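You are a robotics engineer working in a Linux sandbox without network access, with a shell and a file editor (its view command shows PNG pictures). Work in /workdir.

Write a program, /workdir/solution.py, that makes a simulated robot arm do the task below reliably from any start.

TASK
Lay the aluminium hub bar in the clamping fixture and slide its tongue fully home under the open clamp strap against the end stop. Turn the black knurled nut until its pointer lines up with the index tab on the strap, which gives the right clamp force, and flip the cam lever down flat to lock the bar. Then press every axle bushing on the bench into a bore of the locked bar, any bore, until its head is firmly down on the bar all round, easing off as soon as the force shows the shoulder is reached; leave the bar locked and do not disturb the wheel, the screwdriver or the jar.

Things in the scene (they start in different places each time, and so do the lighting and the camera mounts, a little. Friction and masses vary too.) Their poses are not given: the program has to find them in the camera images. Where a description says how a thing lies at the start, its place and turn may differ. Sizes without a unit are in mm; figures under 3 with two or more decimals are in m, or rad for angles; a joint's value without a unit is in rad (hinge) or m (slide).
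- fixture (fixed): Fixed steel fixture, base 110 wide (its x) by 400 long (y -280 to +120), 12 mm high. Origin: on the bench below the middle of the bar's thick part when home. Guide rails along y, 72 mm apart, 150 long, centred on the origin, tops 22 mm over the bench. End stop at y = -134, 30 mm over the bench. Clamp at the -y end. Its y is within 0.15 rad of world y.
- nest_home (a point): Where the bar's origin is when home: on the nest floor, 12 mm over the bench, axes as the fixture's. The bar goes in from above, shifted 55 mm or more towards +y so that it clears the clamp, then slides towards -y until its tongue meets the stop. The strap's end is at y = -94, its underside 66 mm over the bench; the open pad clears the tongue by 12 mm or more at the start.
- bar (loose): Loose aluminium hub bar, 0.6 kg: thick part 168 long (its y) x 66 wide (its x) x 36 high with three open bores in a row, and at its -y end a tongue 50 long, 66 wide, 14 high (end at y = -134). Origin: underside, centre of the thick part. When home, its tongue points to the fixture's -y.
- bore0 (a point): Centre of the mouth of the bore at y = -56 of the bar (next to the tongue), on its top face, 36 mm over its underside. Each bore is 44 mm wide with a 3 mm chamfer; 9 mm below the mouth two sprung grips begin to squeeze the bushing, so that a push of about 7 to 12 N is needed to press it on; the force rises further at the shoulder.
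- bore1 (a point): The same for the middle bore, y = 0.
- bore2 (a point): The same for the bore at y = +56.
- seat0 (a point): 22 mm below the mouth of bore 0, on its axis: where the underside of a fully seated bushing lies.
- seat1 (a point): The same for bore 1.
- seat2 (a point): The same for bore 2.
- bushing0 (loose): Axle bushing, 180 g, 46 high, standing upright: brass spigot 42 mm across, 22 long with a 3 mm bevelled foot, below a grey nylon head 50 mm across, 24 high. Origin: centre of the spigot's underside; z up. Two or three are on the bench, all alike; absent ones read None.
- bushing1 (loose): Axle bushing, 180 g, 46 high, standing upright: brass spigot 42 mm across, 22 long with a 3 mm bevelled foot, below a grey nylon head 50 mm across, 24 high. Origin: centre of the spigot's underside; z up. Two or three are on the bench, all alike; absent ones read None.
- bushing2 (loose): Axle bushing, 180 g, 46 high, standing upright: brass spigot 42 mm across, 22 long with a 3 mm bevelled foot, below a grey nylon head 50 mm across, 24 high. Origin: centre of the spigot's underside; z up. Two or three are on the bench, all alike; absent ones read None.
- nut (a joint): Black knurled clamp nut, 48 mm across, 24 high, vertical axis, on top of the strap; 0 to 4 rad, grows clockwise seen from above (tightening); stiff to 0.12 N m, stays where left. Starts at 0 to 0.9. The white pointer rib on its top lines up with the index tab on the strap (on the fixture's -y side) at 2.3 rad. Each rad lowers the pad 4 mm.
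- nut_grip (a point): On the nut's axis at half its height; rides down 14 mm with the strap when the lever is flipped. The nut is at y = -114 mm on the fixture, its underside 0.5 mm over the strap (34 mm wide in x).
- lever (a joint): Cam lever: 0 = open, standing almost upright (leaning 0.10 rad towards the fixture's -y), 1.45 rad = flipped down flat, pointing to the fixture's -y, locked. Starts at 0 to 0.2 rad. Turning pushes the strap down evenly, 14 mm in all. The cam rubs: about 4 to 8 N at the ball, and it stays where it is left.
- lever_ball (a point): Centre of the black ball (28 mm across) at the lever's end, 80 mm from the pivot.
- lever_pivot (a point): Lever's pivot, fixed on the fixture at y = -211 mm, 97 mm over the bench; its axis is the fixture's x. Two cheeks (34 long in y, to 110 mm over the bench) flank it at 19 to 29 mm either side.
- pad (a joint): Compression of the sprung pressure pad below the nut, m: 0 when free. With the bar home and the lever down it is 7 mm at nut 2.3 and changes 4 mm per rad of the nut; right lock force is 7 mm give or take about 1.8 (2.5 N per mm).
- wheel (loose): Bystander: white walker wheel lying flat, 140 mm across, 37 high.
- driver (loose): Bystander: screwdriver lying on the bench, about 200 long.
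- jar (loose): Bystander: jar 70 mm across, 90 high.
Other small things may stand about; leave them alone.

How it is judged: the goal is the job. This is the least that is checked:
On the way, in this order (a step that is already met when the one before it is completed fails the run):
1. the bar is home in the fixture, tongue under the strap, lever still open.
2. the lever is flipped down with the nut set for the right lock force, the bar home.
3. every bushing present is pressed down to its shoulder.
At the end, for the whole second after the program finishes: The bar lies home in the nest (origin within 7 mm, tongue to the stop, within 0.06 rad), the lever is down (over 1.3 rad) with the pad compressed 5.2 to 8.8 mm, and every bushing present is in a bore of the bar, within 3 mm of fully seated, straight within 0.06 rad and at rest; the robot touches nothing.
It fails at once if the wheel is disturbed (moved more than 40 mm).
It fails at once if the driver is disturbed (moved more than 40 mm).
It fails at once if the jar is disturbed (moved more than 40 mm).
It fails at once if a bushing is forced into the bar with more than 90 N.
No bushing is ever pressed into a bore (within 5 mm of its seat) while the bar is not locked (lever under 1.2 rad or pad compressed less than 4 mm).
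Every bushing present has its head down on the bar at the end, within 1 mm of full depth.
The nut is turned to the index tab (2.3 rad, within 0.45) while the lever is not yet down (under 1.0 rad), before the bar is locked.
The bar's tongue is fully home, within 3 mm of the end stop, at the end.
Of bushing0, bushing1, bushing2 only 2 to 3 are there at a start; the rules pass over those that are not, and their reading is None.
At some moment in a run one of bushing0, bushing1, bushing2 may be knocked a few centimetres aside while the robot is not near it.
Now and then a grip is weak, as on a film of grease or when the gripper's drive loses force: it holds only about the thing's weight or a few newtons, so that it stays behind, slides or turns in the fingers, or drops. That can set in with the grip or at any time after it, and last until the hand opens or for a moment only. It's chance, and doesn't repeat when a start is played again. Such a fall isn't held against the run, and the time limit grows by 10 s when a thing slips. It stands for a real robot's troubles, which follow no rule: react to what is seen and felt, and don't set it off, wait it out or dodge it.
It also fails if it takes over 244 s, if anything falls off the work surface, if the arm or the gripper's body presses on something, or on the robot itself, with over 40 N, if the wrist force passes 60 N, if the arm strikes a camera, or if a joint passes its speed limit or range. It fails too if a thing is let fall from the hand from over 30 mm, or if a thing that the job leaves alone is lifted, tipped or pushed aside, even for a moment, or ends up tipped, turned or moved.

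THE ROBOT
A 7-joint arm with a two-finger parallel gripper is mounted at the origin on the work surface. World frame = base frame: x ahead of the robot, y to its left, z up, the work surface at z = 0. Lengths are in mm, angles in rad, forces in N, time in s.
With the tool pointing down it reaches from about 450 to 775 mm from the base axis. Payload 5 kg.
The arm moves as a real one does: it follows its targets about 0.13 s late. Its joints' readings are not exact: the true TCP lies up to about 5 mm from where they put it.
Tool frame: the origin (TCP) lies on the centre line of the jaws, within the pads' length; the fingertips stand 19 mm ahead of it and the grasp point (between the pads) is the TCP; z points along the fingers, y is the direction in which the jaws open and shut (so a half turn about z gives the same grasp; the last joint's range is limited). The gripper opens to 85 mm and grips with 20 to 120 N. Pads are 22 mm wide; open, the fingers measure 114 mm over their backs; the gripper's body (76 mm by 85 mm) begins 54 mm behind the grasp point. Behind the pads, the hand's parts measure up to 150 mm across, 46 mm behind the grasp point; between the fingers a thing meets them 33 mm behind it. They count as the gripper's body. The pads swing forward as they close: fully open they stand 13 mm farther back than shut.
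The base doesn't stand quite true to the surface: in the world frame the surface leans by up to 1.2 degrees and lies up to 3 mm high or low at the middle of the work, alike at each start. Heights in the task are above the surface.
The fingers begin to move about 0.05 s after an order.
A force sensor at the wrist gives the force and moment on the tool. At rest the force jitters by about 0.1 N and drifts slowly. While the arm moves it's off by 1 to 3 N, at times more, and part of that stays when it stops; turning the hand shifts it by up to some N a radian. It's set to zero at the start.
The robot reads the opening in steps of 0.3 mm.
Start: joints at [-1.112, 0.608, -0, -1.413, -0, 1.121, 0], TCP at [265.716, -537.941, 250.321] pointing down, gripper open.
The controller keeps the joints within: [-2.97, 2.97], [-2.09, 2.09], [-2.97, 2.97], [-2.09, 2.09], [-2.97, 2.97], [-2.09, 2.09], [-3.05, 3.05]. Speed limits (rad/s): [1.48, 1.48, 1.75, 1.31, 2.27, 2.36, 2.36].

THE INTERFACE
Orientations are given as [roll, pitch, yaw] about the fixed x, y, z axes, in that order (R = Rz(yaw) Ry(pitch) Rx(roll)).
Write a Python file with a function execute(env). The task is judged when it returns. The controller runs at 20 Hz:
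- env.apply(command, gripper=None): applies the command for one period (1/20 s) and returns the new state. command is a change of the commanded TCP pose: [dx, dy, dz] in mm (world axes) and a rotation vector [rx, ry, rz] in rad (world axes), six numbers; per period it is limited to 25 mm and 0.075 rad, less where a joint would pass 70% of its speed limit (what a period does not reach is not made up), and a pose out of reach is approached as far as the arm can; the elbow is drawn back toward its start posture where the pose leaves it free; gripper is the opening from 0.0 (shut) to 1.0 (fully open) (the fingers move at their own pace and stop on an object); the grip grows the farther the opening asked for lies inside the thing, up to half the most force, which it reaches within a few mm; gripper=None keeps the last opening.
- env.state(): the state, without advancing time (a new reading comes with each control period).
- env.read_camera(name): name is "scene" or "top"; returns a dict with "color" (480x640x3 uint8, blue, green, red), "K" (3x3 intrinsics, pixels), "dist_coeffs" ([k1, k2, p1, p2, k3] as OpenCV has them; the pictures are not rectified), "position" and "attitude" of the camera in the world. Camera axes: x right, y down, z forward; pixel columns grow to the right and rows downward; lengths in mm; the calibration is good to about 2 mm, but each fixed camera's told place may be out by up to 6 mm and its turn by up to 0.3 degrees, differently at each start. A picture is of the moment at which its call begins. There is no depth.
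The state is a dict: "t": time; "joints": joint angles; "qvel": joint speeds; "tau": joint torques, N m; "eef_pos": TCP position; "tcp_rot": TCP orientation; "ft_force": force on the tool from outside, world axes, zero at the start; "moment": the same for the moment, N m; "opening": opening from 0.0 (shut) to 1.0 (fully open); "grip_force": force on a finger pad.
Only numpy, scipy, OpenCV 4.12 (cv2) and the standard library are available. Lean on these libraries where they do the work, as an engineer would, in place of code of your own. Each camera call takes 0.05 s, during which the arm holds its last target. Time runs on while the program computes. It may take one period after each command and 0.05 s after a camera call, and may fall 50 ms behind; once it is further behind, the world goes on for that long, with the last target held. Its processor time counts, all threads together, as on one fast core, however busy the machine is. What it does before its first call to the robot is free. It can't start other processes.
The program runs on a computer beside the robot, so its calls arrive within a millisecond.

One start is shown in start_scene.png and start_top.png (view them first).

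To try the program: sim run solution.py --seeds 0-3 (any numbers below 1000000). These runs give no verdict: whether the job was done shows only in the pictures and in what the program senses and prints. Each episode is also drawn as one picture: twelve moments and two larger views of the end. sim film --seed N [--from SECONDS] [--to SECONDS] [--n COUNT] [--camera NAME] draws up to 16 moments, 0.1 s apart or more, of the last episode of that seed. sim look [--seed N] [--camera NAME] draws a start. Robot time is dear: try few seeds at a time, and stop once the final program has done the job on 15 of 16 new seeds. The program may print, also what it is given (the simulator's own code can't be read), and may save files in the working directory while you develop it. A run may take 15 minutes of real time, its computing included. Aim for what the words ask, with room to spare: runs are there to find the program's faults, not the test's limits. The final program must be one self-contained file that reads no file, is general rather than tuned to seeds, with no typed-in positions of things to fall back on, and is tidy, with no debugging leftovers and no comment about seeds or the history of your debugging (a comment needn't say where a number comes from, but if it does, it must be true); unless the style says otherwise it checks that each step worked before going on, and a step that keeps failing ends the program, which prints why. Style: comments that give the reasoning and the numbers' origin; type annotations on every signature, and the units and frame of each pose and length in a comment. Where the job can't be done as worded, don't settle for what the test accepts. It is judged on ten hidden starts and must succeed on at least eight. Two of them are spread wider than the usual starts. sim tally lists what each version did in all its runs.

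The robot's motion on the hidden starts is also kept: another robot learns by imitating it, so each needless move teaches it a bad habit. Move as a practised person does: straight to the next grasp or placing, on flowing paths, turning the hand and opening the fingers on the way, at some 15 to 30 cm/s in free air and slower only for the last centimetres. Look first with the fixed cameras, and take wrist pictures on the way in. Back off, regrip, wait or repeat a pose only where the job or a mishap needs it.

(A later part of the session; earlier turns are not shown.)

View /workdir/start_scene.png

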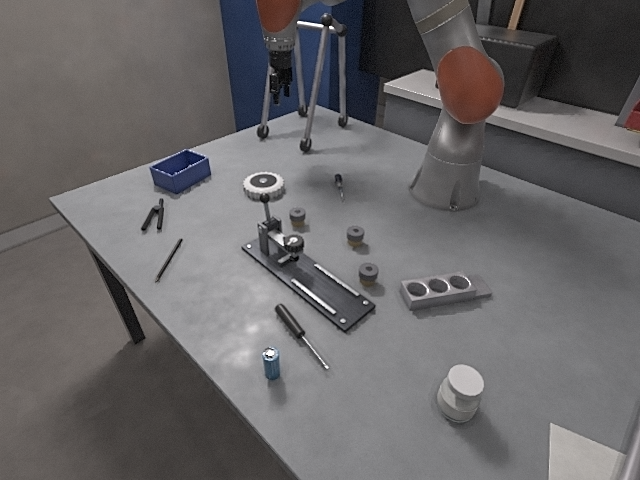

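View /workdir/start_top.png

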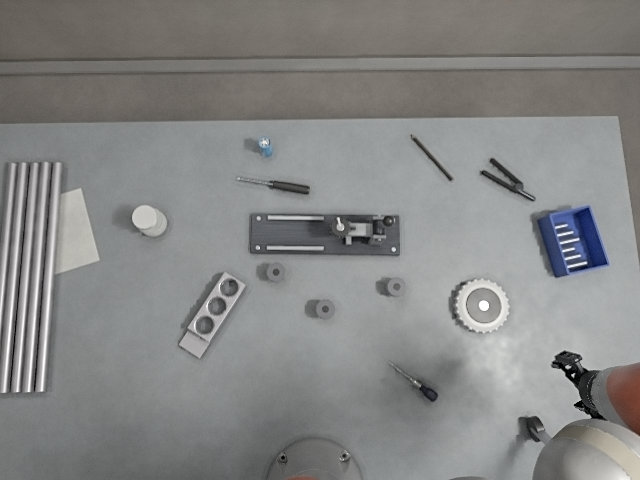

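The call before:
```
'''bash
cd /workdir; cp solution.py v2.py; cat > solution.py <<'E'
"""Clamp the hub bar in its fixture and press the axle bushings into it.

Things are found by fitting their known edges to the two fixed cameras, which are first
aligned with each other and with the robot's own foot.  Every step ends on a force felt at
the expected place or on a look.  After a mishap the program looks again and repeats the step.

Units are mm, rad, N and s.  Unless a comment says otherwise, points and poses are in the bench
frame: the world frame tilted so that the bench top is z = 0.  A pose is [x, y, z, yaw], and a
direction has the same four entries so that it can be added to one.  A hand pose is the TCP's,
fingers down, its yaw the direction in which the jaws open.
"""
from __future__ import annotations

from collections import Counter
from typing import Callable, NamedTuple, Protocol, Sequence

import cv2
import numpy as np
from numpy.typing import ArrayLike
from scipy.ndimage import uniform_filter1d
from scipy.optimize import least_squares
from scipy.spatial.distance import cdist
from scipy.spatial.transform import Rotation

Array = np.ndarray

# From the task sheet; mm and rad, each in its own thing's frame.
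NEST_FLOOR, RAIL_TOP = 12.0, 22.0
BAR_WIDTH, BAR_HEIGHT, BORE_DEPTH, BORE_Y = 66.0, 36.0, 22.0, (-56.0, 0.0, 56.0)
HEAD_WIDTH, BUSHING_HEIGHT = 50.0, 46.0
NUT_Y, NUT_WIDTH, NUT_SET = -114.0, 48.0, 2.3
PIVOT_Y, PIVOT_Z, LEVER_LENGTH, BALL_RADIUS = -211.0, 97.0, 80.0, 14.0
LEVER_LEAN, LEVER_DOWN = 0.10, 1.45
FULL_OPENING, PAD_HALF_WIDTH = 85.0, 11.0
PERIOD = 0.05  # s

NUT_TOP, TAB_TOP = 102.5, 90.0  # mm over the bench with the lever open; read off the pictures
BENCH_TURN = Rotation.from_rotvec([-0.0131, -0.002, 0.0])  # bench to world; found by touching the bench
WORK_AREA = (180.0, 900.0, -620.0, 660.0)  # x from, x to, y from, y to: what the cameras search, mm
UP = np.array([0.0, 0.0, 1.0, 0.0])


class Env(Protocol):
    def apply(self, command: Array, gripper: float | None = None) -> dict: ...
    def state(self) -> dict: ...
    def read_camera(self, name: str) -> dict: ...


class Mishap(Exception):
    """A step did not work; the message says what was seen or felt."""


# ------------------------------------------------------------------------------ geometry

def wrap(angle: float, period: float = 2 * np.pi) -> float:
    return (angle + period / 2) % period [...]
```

```text
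seed 0: stopped at 0.47 s: the program stopped with an error, or used up its computing time (0.47 s, 0.33 s of it while the program computed)
  peaks (forces smoothed over 0.04 s; joint_speed as a share of its limit): {'wrist_N': 0.3, 'joint_speed': 0.03}
    Traceback (most recent call last):
      File "/workdir/dev.py", line 23, in execute
        try: S.execute(w)
             ~~~~~~~~~^^^
      File "solution.py", line 963, in execute
        job.run()
        ~~~~~~~^^
      File "solution.py", line 952, in run
        step()
        ~~~~^^
      File "solution.py", line 730, in lay_bar
        self.reach(pick, BAR_OPENING)
        ~~~~~~~~~~^^^^^^^^^^^^^^^^^^^
      File "solution.py", line 691, in reach
        return arm.move([*way, goal], watch=on_the_way)
               ~~~~~~~~^^^^^^^^^^^^^^^^^^^^^^^^^^^^^^^^
      File "solution.py", line 524, in move
        self.step(pose)
        ~~~~~~~~~^^^^^^
      File "/workdir/dev.py", line 17, in step
        w.log.append(dict(t=w.t,target=a.target.copy(),pose=a.pose.copy(),w=a.wrench-a.bias,raw=a.wrench.copy(),op=a.opening,gf=a.grip_force,q=w.st['joints'],fn=f.f_back.f_code.co_name+'/'+f.f_code.co_name))
                                                                            ^^^^^^^^
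    AttributeError: 'Arm' object has no attribute 'wrench'
     0.00 fix [716.64  39.25   0.    -0.15] bar [479.89 338.81   0.     4.15] nut 0.24 [[-235.0, -134.0, 0.0], [-183.0, -57.0, 0.0]]
seed 1: stopped at 0.46 s: the program stopped with an error, or used up its computing time (0.46 s, 0.31 s of it while the program computed)
  peaks (forces smoothed over 0.04 s; joint_speed as a share of its limit): {'wrist_N': 0.31, 'joint_speed': 0.03}
    Traceback (most recent call last):
      File "/workdir/dev.py", line 23, in execute
        try: S.execute(w)
             ~~~~~~~~~^^^
      File "solution.py", line 963, in execute
        job.run()
        ~~~~~~~^^
      File "solution.py", line 952, in run
        step()
        ~~~~^^
      File "solution.py", line 730, in lay_bar
        self.reach(pick, BAR_OPENING)
        ~~~~~~~~~~^^^^^^^^^^^^^^^^^^^
      File "solution.py", line 691, in reach
        return arm.move([*way, goal], watch=on_the_way)
               ~~~~~~~~^^^^^^^^^^^^^^^^^^^^^^^^^^^^^^^^
      File "solution.py", line 524, in move
        self.step(pose)
        ~~~~~~~~~^^^^^^
      File "/workdir/dev.py", line 17, in step
        w.log.append(dict(t=w.t,target=a.target.copy(),pose=a.pose.copy(),w=a.wrench-a.bias,raw=a.wrench.copy(),op=a.opening,gf=a.grip_force,q=w.st['joints'],fn=f.f_back.f_code.co_name+'/'+f.f_code.co_name))
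                                                                            ^^^^^^^^
    AttributeError: 'Arm' object has no attribute 'wrench'
     0.00 fix [527.67 168.39   0.     0.13] bar [389.62 421.68   0.     1.75] nut 0.84 [[-113.0, -107.0, 0.0], [-65.0, -368.0, 0.0]]
seed 5: stopped at 0.47 s: the program stopped with an error, or used up its computing time (0.47 s, 0.33 s of it while the program computed)
  peaks (forces smoothed over 0.04 s; joint_speed as a share of its limit): {'wrist_N': 0.31, 'joint_speed': 0.03}
    Traceback (most recent call last):
      File "/workdir/dev.py", line 23, in execute
        try: S.execute(w)
             ~~~~~~~~~^^^
      File "solution.py", line 963, in execute
        job.run()
        ~~~~~~~^^
      File "solution.py", line 952, in run
        step()
        ~~~~^^
      File "solution.py", line 730, in lay_bar
        self.reach(pick, BAR_OPENING)
        ~~~~~~~~~~^^^^^^^^^^^^^^^^^^^
      File "solution.py", line 691, in reach
        return arm.move([*way, goal], watch=on_the_way)
               ~~~~~~~~^^^^^^^^^^^^^^^^^^^^^^^^^^^^^^^^
      File "solution.py", line 524, in move
        self.step(pose)
        ~~~~~~~~~^^^^^^
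      File "/workdir/dev.py", line 17, in step
        w.log.append(dict(t=w.t,target=a.target.copy(),pose=a.pose.copy(),w=a.wrench-a.bias,raw=a.wrench.copy(),op=a.opening,gf=a.grip_force,q=w.st['joints'],fn=f.f_back.f_code.co_name+'/'+f.f_code.co_name))
                                                                            ^^^^^^^^
    AttributeError: 'Arm' object has no attribute 'wrench'
     0.00 fix [582.57 191.86   0.    -0.07] bar [390.97 410.53   0.     1.51] nut 0.30 [[-152.0, -146.0, 0.0], [-132.0, -268.0, 0.0]]
seed 6: stopped at 0.52 s: the program stopped with an error, or used up its computing time (0.52 s, 0.38 s of it while the program computed)
  peaks (forces smoothed over 0.04 s; joint_speed as a share of its limit): {'wrist_N': 0.31, 'joint_speed': 0.03}
    Traceback (most recent call last):
      File "/workdir/dev.py", line 23, in execute
        try: S.execute(w)
             ~~~~~~~~~^^^
      File "solution.py", line 963, in execute
        job.run()
        ~~~~~~~^^
      File "solution.py", line 952, in run
        step()
        ~~~~^^
      File "solution.py", line 730, in lay_bar
        self.reach(pick, BAR_OPENING)
        ~~~~~~~~~~^^^^^^^^^^^^^^^^^^^
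      File "solution.py", line 691, in reach
        return arm.move([*way, goal], watch=on_the_way)
               ~~~~~~~~^^^^^^^^^^^^^^^^^^^^^^^^^^^^^^^^
      File "solution.py", line 524, in move
        self.step(pose)
        ~~~~~~~~~^^^^^^
      File "/workdir/dev.py", line 17, in step
        w.log.append(dict(t=w.t,target=a.target.copy(),pose=a.pose.copy(),w=a.wrench-a.bias,raw=a.wrench.copy(),op=a.opening,gf=a.grip_force,q=w.st['joints'],fn=f.f_back.f_code.co_name+'/'+f.f_code.co_name))
                                                                            ^^^^^^^^
    AttributeError: 'Arm' object has no attribute 'wrench'
     0.00 fix [678.77 -24.35   0.    -0.04] bar [418.92 431.43   0.     1.23] nut 0.44 [[-149.0, 47.0, 0.0], [-252.0, -301.0, 0.0], [-216.0, 6.0, 0.0]]
seed 6 drawn, picture: /workdir/pics/film_28_6.png
seed 7: stopped at 0.52 s: the program stopped with an error, or used up its computing time (0.52 s, 0.38 s of it while the program computed)
  peaks (forces smoothed over 0.04 s; joint_speed as a share of its limit): {'wrist_N': 0.33, 'joint_speed': 0.03}
    Traceback (most recent call last):
      File "/workdir/dev.py", line 23, in execute
        try: S.execute(w)
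             ~~~~~~~~~^^^
      File "solution.py", line 963, in execute
        job.run()
        ~~~~~~~^^
      File "solution.py", line 952, in run
        step()
        ~~~~^^
      File "solution.py", line 730, in lay_bar
        self.reach(pick, BAR_OPENING)
        ~~~~~~~~~~^^^^^^^^^^^^^^^^^^^
      File "solution.py", line 691, in reach
        return arm.move([*way, goal], watch=on_the_way)
               ~~~~~~~~^^^^^^^^^^^^^^^^^^^^^^^^^^^^^^^^
      File "solution.py", line 524, in move
        self.step(pose)
        ~~~~~~~~~^^^^^^
      File "/workdir/dev.py", line 17, in step
        w.log.append(dict(t=w.t,target=a.target.copy(),pose=a.pose.copy(),w=a.wrench-a.bias,raw=a.wrench.copy(),op=a.opening,gf=a.grip_force,q=w.st['joints'],fn=f.f_back.f_code.co_name+'/'+f.f_code.co_name))
                                                                            ^^^^^^^^
    AttributeError: 'Arm' object has no attribute 'wrench'
     0.00 fix [627.49 116.77   0.    -0.08] bar [500.39 364.26   0.     4.08] nut 0.18 [[-113.0, -189.0, 0.0], [-234.0, 94.0, 0.0], [-108.0, -425.0, 0.0]]
seed 7 drawn, picture: /workdir/pics/film_29_7.png
seed 8: stopped at 0.52 s: the program stopped with an error, or used up its computing time (0.52 s, 0.38 s of it while the program computed)
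  peaks (forces smoothed over 0.04 s; joint_speed as a share of its limit): {'wrist_N': 0.33, 'joint_speed': 0.03}
    Traceback (most recent call last):
      File "/workdir/dev.py", line 23, in execute
        try: S.execute(w)
             ~~~~~~~~~^^^
      File "solution.py", line 963, in execute
        job.run()
        ~~~~~~~^^
      File "solution.py", line 952, in run
        step()
        ~~~~^^
      File "solution.py", line 730, in lay_bar
        self.reach(pick, BAR_OPENING)
        ~~~~~~~~~~^^^^^^^^^^^^^^^^^^^
      File "solution.py", line 691, in reach
        return arm.move([*way, goal], watch=on_the_way)
               ~~~~~~~~^^^^^^^^^^^^^^^^^^^^^^^^^^^^^^^^
      File "solution.py", line 524, in move
        self.step(pose)
        ~~~~~~~~~^^^^^^
      File "/workdir/dev.py", line 17, in step
        w.log.append(dict(t=w.t,target=a.target.copy(),pose=a.pose.copy(),w=a.wrench-a.bias,raw=a.wrench.copy(),op=a.opening,gf=a.grip_force,q=w.st['joints'],fn=f.f_back.f_code.co_name+'/'+f.f_code.co_name))
                                                                            ^^^^^^^^
    AttributeError: 'Arm' object has no attribute 'wrench'
     0.00 fix [549.38  84.71   0.     0.08] bar [469.59 316.99   0.     3.08] nut 0.32 [[-108.0, -140.0, 0.0], [-132.0, 58.0, 0.0], [-212.0, -378.0, 0.0]]
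seed 8 drawn, picture: /workdir/pics/film_30_8.png
```

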